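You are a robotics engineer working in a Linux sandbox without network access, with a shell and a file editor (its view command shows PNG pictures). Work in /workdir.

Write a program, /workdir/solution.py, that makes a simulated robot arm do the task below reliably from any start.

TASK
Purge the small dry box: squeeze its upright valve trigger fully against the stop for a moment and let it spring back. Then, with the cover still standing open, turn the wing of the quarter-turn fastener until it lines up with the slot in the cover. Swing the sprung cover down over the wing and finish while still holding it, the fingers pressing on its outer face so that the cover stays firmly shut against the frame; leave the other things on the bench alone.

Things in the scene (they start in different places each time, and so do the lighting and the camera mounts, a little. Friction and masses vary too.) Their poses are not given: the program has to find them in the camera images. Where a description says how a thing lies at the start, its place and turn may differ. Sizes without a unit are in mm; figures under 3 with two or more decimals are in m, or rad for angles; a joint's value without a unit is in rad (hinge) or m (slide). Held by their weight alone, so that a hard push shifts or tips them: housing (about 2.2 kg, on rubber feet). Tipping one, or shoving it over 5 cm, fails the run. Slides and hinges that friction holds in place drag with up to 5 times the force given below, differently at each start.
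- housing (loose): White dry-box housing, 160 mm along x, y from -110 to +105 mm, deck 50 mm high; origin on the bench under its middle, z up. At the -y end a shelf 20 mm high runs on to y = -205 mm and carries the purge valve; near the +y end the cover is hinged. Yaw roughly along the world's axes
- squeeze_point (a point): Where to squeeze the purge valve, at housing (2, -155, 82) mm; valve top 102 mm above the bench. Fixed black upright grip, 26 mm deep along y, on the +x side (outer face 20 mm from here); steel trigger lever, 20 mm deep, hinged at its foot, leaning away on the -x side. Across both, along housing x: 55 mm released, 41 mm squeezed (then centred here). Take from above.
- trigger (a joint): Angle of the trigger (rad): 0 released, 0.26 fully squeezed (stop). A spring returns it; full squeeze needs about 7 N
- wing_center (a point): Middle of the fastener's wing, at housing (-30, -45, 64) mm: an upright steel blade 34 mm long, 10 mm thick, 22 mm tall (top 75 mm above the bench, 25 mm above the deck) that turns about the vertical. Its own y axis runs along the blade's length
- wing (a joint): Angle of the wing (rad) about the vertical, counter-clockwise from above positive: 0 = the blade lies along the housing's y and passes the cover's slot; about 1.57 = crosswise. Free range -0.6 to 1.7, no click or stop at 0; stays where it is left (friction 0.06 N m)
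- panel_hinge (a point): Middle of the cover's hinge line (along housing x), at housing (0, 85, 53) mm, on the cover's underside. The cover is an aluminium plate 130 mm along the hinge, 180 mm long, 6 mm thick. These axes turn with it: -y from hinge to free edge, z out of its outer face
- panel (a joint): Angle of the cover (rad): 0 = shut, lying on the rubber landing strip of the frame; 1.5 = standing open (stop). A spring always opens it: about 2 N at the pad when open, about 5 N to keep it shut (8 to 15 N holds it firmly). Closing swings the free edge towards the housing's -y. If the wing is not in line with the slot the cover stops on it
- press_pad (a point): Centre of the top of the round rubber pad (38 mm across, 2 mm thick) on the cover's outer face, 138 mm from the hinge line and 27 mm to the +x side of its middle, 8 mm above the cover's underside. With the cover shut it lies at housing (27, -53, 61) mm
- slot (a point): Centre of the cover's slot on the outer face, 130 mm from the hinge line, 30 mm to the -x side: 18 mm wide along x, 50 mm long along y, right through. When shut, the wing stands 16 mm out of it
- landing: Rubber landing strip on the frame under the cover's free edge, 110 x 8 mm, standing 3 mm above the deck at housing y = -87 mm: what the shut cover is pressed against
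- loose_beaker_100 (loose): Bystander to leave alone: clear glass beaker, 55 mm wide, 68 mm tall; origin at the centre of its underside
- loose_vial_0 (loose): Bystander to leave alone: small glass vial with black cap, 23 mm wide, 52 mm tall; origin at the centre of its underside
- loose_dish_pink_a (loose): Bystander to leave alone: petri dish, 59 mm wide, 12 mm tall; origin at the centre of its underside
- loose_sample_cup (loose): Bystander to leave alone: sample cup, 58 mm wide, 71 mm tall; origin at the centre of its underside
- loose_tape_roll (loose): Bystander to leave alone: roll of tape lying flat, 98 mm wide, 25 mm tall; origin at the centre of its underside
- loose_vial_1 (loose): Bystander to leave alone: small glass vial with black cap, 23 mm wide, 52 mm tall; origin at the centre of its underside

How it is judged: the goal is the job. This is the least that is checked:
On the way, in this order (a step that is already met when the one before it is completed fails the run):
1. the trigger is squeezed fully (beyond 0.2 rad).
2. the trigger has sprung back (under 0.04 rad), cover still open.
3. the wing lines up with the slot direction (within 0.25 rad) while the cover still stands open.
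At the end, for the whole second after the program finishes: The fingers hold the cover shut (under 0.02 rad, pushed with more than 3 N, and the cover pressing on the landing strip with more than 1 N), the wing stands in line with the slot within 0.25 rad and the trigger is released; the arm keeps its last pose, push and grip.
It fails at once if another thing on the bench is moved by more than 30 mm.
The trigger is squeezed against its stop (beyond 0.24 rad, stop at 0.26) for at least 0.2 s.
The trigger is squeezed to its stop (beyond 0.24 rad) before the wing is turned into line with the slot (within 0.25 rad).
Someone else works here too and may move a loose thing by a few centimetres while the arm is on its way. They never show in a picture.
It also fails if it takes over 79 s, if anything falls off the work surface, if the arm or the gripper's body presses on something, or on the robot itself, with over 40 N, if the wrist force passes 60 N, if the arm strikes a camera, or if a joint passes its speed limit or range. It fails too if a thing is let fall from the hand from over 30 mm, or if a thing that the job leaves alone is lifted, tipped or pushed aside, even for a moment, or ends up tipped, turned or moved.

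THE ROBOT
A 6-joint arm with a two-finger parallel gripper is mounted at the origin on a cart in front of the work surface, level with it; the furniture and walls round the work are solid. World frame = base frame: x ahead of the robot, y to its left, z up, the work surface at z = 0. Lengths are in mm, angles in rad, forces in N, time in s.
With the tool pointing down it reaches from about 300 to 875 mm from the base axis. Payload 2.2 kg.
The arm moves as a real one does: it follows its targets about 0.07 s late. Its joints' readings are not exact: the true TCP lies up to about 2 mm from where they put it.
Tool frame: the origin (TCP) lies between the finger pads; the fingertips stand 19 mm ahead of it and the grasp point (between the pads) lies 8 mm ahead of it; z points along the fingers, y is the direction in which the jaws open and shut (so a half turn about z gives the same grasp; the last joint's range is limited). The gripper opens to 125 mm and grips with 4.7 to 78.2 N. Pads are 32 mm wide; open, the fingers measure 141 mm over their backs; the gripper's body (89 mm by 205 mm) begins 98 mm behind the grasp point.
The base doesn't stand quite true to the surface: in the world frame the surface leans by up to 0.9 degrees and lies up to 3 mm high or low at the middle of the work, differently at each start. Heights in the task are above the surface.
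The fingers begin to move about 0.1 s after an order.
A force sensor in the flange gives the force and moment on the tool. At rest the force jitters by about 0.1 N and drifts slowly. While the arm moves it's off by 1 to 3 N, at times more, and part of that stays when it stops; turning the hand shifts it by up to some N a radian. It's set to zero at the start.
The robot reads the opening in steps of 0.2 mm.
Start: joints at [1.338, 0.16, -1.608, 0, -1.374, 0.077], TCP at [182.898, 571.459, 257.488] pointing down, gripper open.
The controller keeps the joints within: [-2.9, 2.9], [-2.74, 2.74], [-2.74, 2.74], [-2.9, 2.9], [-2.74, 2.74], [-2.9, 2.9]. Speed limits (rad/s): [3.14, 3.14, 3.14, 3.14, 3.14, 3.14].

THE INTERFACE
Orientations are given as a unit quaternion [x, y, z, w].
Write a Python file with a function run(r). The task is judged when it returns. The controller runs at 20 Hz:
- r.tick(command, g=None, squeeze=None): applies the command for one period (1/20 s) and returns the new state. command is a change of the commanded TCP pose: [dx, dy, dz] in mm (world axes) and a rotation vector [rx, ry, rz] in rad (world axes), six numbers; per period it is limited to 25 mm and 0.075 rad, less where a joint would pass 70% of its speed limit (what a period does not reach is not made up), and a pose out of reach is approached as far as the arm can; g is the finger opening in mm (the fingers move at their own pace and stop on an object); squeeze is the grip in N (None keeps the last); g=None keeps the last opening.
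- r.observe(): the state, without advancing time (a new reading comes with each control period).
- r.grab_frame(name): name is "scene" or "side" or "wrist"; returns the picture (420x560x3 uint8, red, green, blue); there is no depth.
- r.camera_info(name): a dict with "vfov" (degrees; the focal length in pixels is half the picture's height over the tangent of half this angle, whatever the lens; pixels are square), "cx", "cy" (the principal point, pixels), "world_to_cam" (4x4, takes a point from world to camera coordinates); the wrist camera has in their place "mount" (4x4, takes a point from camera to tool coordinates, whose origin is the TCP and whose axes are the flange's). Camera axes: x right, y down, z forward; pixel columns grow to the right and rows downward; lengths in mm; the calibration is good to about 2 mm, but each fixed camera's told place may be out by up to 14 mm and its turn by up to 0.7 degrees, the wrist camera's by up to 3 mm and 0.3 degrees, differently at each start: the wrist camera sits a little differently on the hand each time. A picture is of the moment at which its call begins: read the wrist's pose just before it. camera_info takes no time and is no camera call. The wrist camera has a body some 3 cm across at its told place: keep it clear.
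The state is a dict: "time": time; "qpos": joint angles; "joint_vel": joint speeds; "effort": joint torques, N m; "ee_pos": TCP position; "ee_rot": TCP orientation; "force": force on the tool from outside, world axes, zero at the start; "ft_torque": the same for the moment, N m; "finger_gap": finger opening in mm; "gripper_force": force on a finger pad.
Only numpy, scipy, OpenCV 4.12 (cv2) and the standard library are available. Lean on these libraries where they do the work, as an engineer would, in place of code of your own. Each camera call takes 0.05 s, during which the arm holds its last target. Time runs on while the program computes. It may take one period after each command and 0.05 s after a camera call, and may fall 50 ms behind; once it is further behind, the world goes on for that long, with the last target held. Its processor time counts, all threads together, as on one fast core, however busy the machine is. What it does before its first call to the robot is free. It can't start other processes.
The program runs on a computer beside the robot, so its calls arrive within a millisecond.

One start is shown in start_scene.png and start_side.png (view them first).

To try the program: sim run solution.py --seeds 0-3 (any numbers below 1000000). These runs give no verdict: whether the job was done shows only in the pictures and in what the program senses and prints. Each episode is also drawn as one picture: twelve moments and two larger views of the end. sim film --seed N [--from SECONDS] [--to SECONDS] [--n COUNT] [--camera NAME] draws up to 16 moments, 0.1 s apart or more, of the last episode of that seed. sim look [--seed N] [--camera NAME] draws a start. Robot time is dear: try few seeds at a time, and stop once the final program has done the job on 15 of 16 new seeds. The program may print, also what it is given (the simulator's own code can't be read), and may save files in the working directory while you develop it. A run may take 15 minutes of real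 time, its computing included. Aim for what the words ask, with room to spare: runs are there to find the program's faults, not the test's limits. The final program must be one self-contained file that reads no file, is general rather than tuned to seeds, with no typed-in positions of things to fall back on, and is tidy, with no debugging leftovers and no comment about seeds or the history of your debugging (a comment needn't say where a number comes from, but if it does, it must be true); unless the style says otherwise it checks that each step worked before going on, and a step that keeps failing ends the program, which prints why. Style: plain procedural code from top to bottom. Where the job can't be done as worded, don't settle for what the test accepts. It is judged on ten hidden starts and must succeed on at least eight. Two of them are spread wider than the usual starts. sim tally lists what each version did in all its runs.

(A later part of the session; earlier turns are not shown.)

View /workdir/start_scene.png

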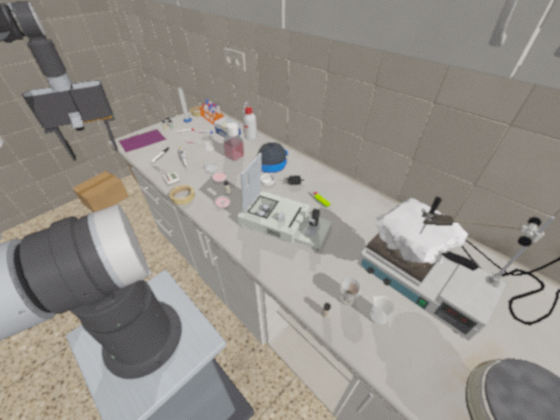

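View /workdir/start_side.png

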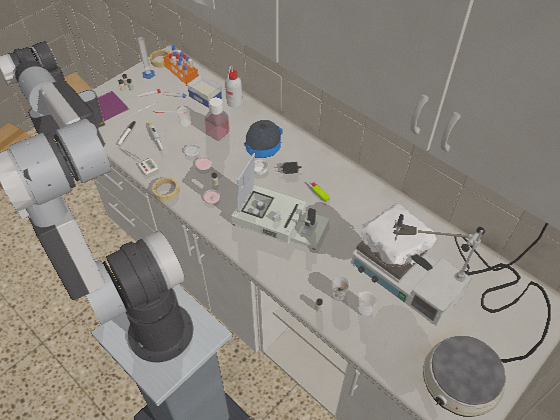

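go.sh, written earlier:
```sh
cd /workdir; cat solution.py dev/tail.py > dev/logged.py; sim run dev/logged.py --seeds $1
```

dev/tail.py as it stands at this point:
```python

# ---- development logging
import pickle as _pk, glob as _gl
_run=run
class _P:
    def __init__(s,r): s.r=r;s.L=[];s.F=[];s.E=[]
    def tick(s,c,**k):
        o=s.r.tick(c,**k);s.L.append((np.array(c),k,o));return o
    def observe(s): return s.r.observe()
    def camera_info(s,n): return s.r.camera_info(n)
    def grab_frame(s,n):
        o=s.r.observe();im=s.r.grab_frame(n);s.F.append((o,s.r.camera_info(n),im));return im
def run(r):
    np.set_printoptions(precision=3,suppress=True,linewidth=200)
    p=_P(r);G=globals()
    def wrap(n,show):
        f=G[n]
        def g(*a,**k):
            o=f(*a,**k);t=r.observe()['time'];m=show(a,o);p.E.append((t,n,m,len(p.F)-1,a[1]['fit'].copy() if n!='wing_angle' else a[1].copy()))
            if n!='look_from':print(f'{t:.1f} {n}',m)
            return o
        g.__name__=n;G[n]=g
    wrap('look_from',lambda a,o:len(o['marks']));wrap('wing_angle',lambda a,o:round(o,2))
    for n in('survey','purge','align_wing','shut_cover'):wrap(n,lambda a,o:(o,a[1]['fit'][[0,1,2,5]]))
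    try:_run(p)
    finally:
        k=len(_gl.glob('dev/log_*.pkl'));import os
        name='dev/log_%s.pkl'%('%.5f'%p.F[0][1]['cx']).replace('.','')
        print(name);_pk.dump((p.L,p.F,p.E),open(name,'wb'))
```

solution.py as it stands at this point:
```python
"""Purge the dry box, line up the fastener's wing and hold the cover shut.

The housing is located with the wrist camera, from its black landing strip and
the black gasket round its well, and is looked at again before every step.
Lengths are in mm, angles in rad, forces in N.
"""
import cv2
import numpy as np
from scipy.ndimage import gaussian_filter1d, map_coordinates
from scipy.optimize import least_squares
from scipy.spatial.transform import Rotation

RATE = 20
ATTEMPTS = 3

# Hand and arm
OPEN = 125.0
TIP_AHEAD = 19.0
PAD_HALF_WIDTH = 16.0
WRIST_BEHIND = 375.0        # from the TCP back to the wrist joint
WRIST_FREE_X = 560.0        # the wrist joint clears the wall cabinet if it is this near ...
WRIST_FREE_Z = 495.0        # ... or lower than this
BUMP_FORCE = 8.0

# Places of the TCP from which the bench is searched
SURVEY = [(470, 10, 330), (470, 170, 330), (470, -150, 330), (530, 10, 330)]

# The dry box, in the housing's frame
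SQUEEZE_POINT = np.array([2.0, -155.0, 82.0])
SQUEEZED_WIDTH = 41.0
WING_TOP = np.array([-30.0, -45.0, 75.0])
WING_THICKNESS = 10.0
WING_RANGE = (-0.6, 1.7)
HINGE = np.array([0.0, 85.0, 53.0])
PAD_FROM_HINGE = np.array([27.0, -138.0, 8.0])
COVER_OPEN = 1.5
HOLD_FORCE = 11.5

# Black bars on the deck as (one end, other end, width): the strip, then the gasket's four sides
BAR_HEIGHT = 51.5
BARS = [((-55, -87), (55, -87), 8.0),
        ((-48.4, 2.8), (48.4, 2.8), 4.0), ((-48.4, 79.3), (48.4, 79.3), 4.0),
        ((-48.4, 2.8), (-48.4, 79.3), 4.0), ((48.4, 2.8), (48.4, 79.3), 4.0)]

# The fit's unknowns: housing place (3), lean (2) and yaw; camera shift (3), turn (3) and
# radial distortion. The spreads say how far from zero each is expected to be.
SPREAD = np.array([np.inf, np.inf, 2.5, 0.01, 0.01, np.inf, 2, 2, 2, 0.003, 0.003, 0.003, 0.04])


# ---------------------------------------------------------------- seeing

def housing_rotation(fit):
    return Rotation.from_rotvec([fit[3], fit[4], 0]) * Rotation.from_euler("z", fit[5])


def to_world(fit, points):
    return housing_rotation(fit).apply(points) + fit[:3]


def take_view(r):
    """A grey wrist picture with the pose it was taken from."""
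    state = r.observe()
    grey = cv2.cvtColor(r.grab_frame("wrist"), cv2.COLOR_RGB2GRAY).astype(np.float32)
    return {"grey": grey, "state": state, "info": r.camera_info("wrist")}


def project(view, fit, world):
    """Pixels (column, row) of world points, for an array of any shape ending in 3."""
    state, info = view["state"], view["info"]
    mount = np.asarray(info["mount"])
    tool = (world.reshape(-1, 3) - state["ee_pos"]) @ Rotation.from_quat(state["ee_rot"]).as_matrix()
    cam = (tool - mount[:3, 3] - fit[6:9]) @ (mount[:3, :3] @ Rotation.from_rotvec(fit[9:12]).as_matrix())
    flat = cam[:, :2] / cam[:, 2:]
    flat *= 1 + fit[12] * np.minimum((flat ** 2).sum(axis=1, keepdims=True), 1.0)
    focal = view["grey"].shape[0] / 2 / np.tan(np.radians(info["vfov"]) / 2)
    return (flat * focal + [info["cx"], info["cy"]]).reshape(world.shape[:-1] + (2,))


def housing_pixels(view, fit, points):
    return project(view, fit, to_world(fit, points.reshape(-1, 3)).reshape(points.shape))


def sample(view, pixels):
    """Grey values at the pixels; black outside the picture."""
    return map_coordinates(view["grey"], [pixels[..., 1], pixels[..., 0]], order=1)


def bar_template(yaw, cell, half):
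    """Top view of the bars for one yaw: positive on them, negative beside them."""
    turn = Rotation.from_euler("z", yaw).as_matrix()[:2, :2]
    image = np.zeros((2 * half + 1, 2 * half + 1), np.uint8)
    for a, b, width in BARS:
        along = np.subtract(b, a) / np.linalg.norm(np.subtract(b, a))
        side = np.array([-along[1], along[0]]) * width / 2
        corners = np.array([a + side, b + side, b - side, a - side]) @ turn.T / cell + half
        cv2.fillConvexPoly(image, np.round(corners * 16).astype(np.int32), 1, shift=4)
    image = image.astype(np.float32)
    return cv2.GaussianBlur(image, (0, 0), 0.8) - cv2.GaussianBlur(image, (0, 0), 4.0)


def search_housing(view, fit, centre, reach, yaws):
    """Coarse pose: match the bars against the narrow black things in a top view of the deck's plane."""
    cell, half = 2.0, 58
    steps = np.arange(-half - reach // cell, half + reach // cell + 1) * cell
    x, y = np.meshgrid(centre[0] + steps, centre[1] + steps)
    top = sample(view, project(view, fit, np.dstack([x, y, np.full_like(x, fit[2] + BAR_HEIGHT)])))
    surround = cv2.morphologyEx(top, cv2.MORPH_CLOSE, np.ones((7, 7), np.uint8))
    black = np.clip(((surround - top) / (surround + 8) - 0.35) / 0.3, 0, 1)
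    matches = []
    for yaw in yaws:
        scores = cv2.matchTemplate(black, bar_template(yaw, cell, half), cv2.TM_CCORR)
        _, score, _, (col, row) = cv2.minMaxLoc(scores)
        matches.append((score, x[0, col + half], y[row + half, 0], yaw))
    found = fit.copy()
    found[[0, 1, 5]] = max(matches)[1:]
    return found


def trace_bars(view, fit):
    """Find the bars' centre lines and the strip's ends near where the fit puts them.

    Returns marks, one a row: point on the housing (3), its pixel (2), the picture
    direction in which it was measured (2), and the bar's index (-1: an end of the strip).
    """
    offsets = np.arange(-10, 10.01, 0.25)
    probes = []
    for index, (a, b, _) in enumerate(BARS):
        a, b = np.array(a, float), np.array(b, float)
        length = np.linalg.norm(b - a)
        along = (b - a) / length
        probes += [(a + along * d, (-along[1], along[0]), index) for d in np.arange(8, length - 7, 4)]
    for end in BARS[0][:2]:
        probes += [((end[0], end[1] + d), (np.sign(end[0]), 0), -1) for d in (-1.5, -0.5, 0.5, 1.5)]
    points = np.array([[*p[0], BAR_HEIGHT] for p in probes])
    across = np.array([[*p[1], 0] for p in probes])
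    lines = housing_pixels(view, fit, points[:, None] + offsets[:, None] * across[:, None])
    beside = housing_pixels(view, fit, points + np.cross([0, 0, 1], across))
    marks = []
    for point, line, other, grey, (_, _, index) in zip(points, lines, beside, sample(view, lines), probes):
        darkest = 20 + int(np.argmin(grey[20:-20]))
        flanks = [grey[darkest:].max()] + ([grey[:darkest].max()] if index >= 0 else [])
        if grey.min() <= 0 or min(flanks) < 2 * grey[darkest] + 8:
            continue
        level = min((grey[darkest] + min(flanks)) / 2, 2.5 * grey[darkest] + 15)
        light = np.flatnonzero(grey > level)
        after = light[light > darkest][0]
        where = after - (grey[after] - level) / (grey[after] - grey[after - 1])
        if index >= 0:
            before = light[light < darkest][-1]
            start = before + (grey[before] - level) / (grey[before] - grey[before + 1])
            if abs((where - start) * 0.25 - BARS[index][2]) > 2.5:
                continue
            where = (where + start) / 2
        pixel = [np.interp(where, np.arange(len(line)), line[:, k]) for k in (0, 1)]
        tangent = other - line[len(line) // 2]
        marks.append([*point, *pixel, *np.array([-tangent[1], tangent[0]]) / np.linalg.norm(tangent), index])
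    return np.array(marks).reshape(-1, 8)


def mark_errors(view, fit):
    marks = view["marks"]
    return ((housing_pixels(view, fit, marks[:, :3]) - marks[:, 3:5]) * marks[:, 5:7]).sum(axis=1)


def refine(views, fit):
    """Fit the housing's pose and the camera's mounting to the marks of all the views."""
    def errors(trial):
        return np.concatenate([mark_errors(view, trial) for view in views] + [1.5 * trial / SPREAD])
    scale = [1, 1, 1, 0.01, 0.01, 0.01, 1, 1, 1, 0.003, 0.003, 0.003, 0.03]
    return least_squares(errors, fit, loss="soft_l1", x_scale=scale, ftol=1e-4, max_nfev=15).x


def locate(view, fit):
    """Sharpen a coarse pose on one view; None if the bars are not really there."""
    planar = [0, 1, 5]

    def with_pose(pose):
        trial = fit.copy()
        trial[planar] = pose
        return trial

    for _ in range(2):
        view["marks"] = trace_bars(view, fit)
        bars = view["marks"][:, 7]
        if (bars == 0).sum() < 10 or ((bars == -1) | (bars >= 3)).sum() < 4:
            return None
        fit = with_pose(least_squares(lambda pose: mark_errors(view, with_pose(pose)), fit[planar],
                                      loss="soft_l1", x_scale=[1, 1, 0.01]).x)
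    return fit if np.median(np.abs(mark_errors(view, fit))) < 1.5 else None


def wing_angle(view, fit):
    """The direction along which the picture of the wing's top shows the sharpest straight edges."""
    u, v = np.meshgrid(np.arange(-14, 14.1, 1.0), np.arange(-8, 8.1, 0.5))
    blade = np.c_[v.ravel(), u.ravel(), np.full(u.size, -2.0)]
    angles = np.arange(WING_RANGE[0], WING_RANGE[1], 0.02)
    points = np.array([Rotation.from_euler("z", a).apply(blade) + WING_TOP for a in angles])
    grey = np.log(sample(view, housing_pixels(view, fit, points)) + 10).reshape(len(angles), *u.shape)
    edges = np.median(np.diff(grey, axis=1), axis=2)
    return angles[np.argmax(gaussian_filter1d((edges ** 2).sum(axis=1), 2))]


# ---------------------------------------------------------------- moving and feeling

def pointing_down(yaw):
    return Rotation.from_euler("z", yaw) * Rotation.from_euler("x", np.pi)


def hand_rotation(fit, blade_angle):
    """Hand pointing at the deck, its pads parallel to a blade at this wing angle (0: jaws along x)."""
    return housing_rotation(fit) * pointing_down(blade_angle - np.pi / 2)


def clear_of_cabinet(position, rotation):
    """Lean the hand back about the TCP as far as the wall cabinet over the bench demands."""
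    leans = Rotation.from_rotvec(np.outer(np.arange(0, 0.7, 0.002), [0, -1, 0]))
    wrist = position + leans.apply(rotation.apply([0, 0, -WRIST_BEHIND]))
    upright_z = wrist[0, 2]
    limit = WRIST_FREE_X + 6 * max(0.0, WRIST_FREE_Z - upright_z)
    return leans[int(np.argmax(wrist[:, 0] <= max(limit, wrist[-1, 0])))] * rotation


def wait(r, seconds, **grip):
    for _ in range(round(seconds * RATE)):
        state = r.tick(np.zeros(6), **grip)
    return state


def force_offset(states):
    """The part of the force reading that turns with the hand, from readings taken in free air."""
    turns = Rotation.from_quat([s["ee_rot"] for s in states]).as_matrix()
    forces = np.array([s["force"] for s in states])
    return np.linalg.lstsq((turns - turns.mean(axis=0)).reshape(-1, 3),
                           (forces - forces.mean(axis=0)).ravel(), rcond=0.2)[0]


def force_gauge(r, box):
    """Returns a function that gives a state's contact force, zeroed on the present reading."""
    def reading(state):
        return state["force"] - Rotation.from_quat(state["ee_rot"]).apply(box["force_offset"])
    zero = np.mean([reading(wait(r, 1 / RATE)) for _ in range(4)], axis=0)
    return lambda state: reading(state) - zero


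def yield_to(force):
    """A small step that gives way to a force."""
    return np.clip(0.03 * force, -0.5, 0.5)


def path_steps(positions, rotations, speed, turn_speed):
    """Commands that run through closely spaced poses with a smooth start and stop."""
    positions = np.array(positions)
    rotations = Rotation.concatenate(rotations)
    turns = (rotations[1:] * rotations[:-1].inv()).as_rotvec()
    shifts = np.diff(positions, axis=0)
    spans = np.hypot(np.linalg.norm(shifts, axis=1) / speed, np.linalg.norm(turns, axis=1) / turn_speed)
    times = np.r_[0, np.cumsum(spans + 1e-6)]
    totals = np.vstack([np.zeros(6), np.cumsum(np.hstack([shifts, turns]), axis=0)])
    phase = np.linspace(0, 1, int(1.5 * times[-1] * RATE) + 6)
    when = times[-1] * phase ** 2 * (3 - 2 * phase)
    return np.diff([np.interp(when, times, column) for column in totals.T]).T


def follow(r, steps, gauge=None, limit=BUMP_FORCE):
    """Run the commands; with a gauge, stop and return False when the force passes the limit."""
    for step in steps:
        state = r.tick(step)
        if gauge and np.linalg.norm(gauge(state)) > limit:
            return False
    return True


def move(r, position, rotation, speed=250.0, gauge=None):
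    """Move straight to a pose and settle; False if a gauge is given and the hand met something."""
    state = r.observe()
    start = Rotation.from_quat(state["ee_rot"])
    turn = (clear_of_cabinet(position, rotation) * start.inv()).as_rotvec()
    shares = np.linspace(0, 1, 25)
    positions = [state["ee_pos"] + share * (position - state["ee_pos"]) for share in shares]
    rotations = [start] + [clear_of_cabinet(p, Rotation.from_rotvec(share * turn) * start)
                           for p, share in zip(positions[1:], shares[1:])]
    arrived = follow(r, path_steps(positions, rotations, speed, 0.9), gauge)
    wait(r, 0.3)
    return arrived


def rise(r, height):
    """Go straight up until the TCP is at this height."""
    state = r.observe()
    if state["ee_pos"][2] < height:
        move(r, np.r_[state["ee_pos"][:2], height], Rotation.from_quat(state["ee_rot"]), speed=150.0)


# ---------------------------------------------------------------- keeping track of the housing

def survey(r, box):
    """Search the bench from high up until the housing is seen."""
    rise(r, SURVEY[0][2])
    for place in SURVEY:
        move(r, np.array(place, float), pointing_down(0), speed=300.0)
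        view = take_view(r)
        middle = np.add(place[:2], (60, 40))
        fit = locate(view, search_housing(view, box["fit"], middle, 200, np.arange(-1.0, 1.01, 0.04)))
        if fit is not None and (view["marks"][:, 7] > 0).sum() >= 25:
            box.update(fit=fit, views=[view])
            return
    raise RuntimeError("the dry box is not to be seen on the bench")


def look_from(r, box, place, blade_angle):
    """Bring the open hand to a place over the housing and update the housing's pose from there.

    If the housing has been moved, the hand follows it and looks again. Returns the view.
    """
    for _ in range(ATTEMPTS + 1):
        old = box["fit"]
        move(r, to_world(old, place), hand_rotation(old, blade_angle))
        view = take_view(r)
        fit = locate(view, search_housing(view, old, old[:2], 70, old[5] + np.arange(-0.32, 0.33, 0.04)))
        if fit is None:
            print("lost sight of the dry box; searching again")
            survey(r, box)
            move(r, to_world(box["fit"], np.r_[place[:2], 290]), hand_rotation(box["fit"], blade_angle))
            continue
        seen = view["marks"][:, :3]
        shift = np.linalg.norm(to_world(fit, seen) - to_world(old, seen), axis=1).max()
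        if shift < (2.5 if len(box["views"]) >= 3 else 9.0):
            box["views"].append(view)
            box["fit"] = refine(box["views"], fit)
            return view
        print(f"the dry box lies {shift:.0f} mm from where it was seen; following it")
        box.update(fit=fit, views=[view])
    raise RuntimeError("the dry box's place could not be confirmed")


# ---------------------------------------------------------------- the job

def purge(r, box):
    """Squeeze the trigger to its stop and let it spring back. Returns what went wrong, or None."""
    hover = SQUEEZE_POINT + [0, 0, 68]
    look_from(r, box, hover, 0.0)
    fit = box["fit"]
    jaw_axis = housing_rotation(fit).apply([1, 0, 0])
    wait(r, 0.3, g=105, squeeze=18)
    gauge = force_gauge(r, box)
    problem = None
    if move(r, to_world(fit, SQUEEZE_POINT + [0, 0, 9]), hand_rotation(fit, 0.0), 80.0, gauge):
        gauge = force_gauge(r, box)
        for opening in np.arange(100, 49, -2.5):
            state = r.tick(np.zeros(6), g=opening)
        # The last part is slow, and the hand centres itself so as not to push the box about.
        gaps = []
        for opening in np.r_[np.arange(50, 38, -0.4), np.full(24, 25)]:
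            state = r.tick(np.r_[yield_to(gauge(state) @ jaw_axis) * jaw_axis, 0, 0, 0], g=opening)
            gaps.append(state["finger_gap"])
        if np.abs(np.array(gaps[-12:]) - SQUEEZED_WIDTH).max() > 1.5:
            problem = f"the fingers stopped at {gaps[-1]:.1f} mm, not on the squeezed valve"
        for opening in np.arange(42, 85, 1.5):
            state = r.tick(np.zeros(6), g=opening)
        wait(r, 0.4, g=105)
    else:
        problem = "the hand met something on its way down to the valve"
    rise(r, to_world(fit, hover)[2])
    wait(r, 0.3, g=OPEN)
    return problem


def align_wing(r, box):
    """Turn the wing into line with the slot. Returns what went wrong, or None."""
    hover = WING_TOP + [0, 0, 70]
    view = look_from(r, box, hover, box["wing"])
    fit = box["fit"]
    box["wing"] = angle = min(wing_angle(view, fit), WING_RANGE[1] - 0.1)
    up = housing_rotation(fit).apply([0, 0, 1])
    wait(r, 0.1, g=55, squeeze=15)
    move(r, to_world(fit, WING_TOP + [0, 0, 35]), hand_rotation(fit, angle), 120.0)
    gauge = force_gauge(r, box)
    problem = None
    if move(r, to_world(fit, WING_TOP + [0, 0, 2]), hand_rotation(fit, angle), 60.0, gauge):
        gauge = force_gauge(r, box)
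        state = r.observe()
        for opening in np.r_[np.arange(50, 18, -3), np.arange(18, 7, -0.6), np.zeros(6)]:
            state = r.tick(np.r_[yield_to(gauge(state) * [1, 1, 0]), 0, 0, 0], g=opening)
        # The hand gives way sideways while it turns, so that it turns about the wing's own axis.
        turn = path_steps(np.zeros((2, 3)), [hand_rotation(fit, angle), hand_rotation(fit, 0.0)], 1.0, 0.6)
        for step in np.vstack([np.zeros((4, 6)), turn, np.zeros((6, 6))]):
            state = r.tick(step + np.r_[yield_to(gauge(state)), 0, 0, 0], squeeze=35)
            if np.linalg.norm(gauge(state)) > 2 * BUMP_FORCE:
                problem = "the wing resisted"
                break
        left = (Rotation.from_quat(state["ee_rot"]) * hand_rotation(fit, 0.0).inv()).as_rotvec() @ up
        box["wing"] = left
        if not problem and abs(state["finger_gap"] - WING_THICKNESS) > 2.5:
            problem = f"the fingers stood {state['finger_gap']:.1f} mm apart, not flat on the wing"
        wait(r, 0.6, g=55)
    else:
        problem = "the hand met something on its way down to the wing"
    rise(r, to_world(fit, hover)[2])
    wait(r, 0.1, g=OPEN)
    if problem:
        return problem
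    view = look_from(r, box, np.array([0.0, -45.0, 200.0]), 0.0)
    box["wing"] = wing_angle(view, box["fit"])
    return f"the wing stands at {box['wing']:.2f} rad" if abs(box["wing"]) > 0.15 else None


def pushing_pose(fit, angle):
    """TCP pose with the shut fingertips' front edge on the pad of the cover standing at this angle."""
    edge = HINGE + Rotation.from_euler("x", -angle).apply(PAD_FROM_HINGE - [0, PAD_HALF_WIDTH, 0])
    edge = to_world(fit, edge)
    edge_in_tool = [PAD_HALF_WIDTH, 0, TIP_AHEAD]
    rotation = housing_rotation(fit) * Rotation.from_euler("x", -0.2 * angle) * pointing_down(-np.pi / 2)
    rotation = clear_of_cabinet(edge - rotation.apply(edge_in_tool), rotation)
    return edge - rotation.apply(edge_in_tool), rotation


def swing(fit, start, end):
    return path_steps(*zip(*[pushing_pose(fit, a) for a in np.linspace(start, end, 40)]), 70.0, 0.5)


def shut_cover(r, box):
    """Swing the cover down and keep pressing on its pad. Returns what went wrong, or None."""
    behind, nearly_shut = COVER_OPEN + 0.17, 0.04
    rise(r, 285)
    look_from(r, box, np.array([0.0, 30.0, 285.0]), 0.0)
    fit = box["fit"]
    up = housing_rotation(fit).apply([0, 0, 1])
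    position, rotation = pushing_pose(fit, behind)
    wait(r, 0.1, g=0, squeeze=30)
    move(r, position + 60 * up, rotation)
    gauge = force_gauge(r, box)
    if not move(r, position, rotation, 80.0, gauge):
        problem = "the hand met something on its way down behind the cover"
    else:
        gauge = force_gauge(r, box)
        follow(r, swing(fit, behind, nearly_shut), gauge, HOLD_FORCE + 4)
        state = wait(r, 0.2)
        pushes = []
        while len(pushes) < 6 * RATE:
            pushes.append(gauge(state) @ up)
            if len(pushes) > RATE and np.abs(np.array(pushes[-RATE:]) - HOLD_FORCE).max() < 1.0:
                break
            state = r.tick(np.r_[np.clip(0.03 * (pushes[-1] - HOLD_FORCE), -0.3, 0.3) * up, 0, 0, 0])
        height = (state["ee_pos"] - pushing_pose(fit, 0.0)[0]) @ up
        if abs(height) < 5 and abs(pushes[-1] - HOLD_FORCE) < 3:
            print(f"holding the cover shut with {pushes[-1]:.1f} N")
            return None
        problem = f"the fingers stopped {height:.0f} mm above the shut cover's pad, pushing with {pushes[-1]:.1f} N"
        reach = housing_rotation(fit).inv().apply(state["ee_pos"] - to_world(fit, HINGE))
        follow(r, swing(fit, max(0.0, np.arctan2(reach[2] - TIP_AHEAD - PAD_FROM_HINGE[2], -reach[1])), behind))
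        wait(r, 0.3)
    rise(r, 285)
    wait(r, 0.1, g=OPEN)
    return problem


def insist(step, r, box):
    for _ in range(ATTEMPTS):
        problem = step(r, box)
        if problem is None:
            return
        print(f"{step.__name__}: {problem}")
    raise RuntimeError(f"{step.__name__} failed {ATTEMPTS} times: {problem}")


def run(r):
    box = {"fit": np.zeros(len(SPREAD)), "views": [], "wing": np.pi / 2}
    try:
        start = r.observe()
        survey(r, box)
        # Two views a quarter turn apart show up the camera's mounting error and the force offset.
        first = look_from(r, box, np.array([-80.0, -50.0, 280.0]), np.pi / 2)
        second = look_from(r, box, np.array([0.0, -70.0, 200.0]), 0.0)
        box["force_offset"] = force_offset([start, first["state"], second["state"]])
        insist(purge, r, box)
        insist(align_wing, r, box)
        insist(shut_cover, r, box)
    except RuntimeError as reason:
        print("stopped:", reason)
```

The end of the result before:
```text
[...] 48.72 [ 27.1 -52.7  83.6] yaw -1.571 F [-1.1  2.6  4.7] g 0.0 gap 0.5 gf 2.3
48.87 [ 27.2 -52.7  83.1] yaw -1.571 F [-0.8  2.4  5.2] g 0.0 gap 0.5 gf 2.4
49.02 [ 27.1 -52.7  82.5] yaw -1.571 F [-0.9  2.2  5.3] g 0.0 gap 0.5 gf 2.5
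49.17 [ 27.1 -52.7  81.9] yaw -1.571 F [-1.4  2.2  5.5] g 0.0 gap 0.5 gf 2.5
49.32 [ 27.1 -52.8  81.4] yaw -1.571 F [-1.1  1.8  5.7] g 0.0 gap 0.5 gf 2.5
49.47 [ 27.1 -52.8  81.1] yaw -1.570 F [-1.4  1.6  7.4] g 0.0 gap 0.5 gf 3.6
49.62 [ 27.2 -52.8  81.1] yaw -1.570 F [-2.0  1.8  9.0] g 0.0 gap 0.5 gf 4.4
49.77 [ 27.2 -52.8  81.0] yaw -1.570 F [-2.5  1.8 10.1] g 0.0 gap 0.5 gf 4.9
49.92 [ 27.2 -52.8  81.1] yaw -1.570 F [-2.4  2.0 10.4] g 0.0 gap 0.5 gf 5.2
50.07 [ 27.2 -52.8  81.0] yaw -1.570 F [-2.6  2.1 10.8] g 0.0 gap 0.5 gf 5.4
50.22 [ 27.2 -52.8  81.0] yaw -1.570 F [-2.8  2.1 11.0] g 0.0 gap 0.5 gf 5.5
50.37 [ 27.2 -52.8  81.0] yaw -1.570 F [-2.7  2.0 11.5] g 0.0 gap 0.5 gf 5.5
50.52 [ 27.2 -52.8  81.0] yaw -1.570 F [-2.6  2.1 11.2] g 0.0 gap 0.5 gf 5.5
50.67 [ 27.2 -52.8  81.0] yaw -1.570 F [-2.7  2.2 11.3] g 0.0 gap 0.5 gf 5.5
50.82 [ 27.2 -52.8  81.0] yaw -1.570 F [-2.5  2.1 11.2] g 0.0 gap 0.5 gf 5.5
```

```bash
cd /workdir; python3 - <<'E'
s=open('solution.py').read()
def rep(a,b):
    global s
    assert s.count(a)==1,a
    s=s.replace(a,b)
rep('''def refine(views, fit):
    """Fit the housing's pose and the camera's mounting to the marks of all the views."""
    def errors(trial):
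        return np.concatenate([mark_errors(view, trial) for view in views] + [1.5 * trial / SPREAD])''',
'''def refine(views, fit, expected):
    """Fit the housing's pose and the camera's mounting to the marks of all the views."""
    def errors(trial):
        return np.concatenate([mark_errors(view, trial) for view in views] + [1.5 * (trial - expected) / SPREAD])''')
rep("say how far from zero each is expected to be.","say how far each may be from what is expected.")
rep("            box.update(fit=fit, views=[view])\n            return","            box.update(fit=fit, expected=fit, views=[view])\n            return")
rep('''        if shift < (2.5 if len(box["views"]) >= 3 else 9.0):
            box["views"].append(view)
            box["fit"] = refine(box["views"], fit)
            return view
        print(f"the dry box lies {shift:.0f} mm from where it was seen; following it")
        box.update(fit=fit, views=[view])''','''        if shift < 10:
            views = box["views"] + [view]
            joint = refine(views, fit, box["expected"])
            if np.percentile(np.abs(mark_errors(view, joint)), 90) < 1.5:
                box.update(fit=joint, views=views)
                return view
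        print(f"the dry box lies {shift:.0f} mm from where it was seen; following it")
        box.update(fit=fit, expected=fit, views=[view])''')
rep('''        for opening in np.arange(42, 85, 1.5):
            state = r.tick(np.zeros(6), g=opening)
''','''        # A trigger that springs back keeps pressing on its finger all the way out.
        stop = state["ee_pos"] @ jaw_axis - state["finger_gap"] / 2
        travel = 0.0
        for opening in np.arange(42, 95, 1.5):
            state = r.tick(np.zeros(6), g=opening)
            if state["gripper_force"] > 0.2:
                travel = stop - (state["ee_pos"] @ jaw_axis - state["finger_gap"] / 2)
        if not problem and travel < TRIGGER_TRAVEL - 1:
            problem = f"the trigger sprang back only {travel:.1f} mm"
''')
rep("SQUEEZED_WIDTH = 41.0\n","SQUEEZED_WIDTH = 41.0\nTRIGGER_TRAVEL = 14.0\n")
rep("speed, 0.9), gauge)","speed, 1.2), gauge)")
rep("1.0, 0.6)","1.0, 0.8)")
rep('''box = {"fit": np.zeros(len(SPREAD)), "views": [], "wing": np.pi / 2}''','''box = {"fit": np.zeros(len(SPREAD)), "wing": np.pi / 2}''')
open('solution.py','w').write(s)
E
cat > dev/sum.py <<'E'
import sys,pickle,numpy as np,glob,os,cv2
sys.path.insert(0,'.');import solution as S
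from scipy.spatial.transform import Rotation as Ro
np.set_printoptions(precision=1,suppress=True,linewidth=200,floatmode='fixed')
rows=[]
for fn in sorted(glob.glob('dev/log_*.pkl'),key=os.path.getmtime)[-int(sys.argv[1]):]:
    L,F,E=pickle.load(open(fn,'rb'));fit=E[-1][4];H=S.housing_rotation(fit).inv()
    P=np.array([s['ee_pos'] for _,_,s in L]);R=Ro.from_quat([s['ee_rot'] for _,_,s in L]);Ph=H.apply(P-fit[:3])
    gap=np.array([s['finger_gap'] for _,_,s in L]);gf=np.array([s['gripper_force'] for _,_,s in L])
    W=P+R.apply([0,0,-375]);sq=np.flatnonzero((gf>16)&(abs(gap-41)<3));wg=np.flatnonzero((gf>30)&(abs(gap-10)<3))
    out=[fn[8:-4],'box',fit[:3],'%.2f'%fit[5],'cam',fit[6:9],'k %.3f'%fit[12],'wristx(z>500) %.0f'%W[W[:,2]>500,0].max()]
    if len(sq):
        j=sq[-1]+np.flatnonzero(gf[sq[-1]:sq[-1]+45]>.2)[-1]
        out+=['\n   sq %.1fs gap %.1f'%(len(sq)/20,gap[sq].max()),Ph[sq[-1]],'trav %.1f'%(Ph[sq[-1],0]-gap[sq[-1]]/2-Ph[j,0]+gap[j]/2)]
    if len(wg): out+=['wing',Ph[wg[0]],Ph[wg[-1]],'gap %.1f'%gap[wg[-1]]]
    out+=['end',Ph[-1],'gf %.1f'%gf[-1],'marks',[e[2] for e in E if e[1]=='look_from']]
    print(*out)
    rows.append(np.hstack([cv2.resize(f[2],(280,210),interpolation=cv2.INTER_AREA) for f in (F+F)[:7]]))
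cv2.imwrite('dev/m.png',np.vstack(rows)[...,::-1])
E
sh dev/go.sh 1-4; python3 dev/sum.py 5
```

View /workdir/dev/m.png

```text
seed 1: ran (53.68 s, 0.68 s of it while the program computed)
  peaks (forces smoothed over 0.04 s; joint_speed as a share of its limit): {'wrist_N': 11.36, 'joint_speed': 0.33}
  printed:
    9.3 survey (None, array([519.65 ,  -8.458,   0.   ,   0.144]))
    24.1 purge (None, array([521.772, -11.823,  -0.851,   0.142]))
    26.9 wing_angle 1.08
    37.5 wing_angle 0.02
    37.5 align_wing (None, array([521.318, -12.004,  -0.971,   0.143]))
    holding the cover shut with 11.2 N
    52.4 shut_cover (None, array([521.441, -12.271,  -0.61 ,   0.142]))
    dev/log_27524291.pkl
seed 2: ran (50.06 s, 0.46 s of it while the program computed)
  peaks (forces smoothed over 0.04 s; joint_speed as a share of its limit): {'wrist_N': 12.26, 'joint_speed': 0.31}; upsets: ['housing was moved 19 mm at 8.5 s']
  printed:
    5.5 survey (None, array([530.753, 113.326,   0.   ,  -0.088]))
    the dry box lies 17 mm from where it was seen; following it
    20.9 purge (None, array([548.407, 107.86 ,  -0.35 ,  -0.09 ]))
    23.6 wing_angle 1.34
    34.5 wing_angle 0.02
    34.5 align_wing (None, array([549.798, 106.238,  -0.36 ,  -0.09 ]))
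    holding the cover shut with 11.4 N
    48.8 shut_cover (None, array([550.215, 106.384,  -0.203,  -0.091]))
    dev/log_27524291.pkl
seed 3: ran (68.73 s, 0.78 s of it while the program computed)
  peaks (forces smoothed over 0.04 s; joint_speed as a share of its limit): {'wrist_N': 11.94, 'joint_speed': 0.32}; upsets: ['housing was moved 25 mm at 5.9 s']
  printed:
    5.5 survey (None, array([546.137,  99.284,   0.   ,   0.135]))
    the dry box lies 25 mm from where it was seen; following it
    20.7 purge (None, array([535.233, 120.134,  -0.482,   0.129]))
    23.4 wing_angle 0.8
    33.8 wing_angle -0.16
    33.8 align_wing ('the wing stands at -0.16 rad', array([535.272, 120.201,  -0.367,   0.13 ]))
    align_wing: the wing stands at -0.16 rad
    34.9 wing_angle 0.0
    43.2 wing_angle -0.16
    43.2 align_wing ('the wing stands at -0.16 rad', array([535.395, 120.207,  -0.409,   0.128]))
    align_wing: the wing stands at -0.16 rad
    44.3 wing_angle 0.0
    52.6 wing_angle -0.14
    52.6 align_wing (None, array([535.513, 120.199,  -0.441,   0.126]))
    holding the cover shut with 11.6 N
    67.4 shut_cover (None, array([535.624, 119.995,  -0.107,   0.124]))
    dev/log_27524291.pkl
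seed 4: ran (49.42 s, 0.42 s of it while the program computed)
  peaks (forces smoothed over 0.04 s; joint_speed as a share of its limit): {'wrist_N': 12.35, 'joint_speed': 0.31}
  printed:
    5.5 survey (None, array([600.614,  42.35 ,   0.   ,  -0.441]))
    20.2 purge (None, array([599.784,  41.799,  -0.777,  -0.44 ]))
    22.9 wing_angle 1.36
    33.8 wing_angle 0.02
    33.8 align_wing (None, array([599.597,  41.771,  -0.878,  -0.44 ]))
    holding the cover shut with 11.6 N
    48.1 shut_cover (None, array([600.475,  40.521,  -1.584,  -0.453]))
    dev/log_27524291.pkl
seed 1 drawn, picture: /workdir/pics/film_8_1.png
seed 2 drawn, picture: /workdir/pics/film_8_2.png
seed 3 drawn, picture: /workdir/pics/film_8_3.png
seed 4 drawn, picture: /workdir/pics/film_8_4.png
4 run
27524291 box [535.6 120.0  -0.1] 0.12 cam [ 0.8  1.9 -0.5] k -0.024 wristx(z>500) 556 
   sq 1.4s gap 40.8 [   1.9 -154.7   91.1] trav 16.5 wing [-29.3 -44.7  76.7] [-29.8 -44.8  76.7] gap 9.8 end [ 26.9 -52.9  79.5] gf 5.7 marks [106, 105, 32, 101, 106, 82, 106, 81, 106, 106]
```

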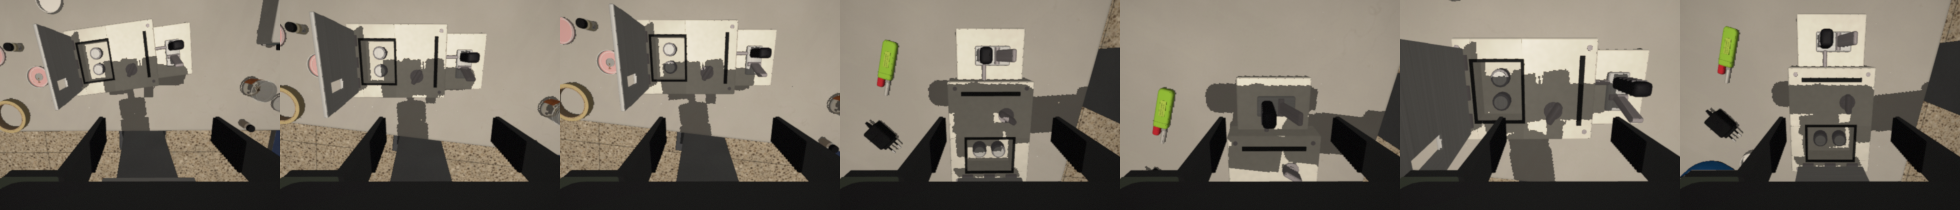

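```bash
cd /workdir; mv dev/log_27524291.pkl dev/log_s3.pkl
sed -i "s|name='dev/log_%s.pkl'.*|name='dev/log_%08d.pkl'%(int(p.F[0][2].astype('i8').sum())%10**8)|" dev/tail.py
cat > dev/wv.py <<'E'
import sys,pickle,numpy as np,glob,os,cv2
sys.path.insert(0,'.');import solution as S
T=[]
for fn in sorted(glob.glob('dev/log_*.pkl'),key=os.path.getmtime)[-int(sys.argv[1]):]:
    L,F,E=pickle.load(open(fn,'rb'))
    for t,n,m,i,fit in E:
        if n=='wing_angle' or (len(sys.argv)>2 and n=='look_from'):
            v=dict(grey=cv2.cvtColor(F[i][2],cv2.COLOR_RGB2GRAY).astype('f4'),state=F[i][0],info=F[i][1])
            x,y=np.meshgrid(np.arange(-30,30,.25),np.arange(30,-30,-.25))
            uv=S.housing_pixels(v,fit,np.dstack([x,y,0*x])+S.WING_TOP).astype('f4')
            im=cv2.remap(F[i][2],uv,None,cv2.INTER_CUBIC)[...,::-1];im=cv2.convertScaleAbs(im,alpha=230/max(1,np.percentile(im,99)))
            a=S.wing_angle(v,fit);c=np.array([[-5,-17],[5,-17],[5,17],[-5,17]])@np.array([[np.cos(a),np.sin(a)],[-np.sin(a),np.cos(a)]])
            for p in c: cv2.circle(im,(int(120+4*p[0]),int(120-4*p[1])),2,(0,0,255),-1)
            cv2.putText(im,'%s %.0f %.2f'%(fn[8:12],t,a),(3,15),0,.5,(255,0,0),1);T.append(im)
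while len(T)%7:T.append(T[0]*0)
cv2.imwrite('dev/m.png',np.vstack([np.hstack(T[i:i+7]) for i in range(0,len(T),7)]))
E
python3 dev/wv.py 1 all; sim film --seed 1 --from 4.5 --to 9.3 --n 6 --camera wrist
```

View /workdir/dev/m.png

```text
picture: /workdir/pics/part_0_1.png
```

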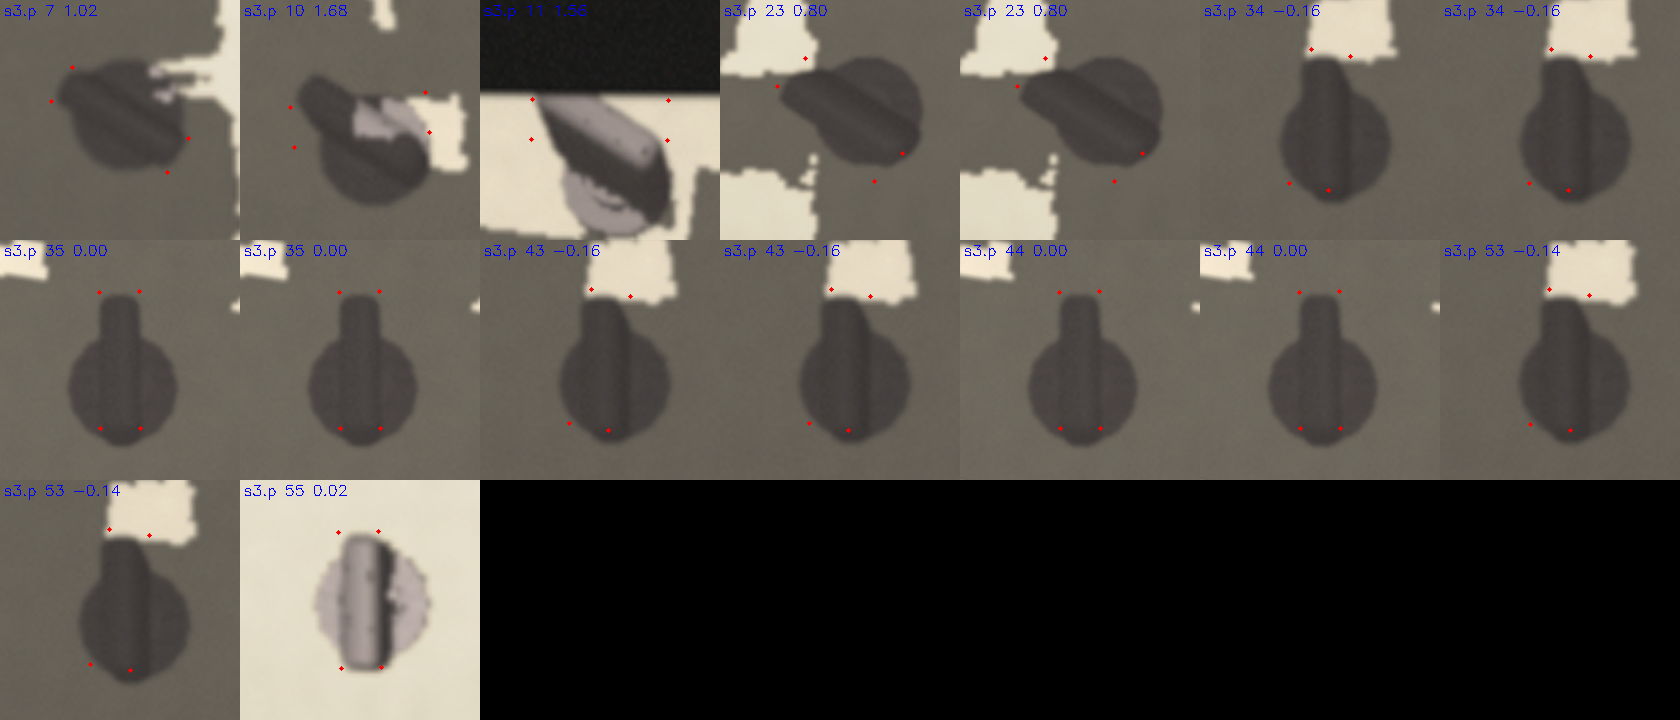

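View /workdir/pics/part_0_1.png

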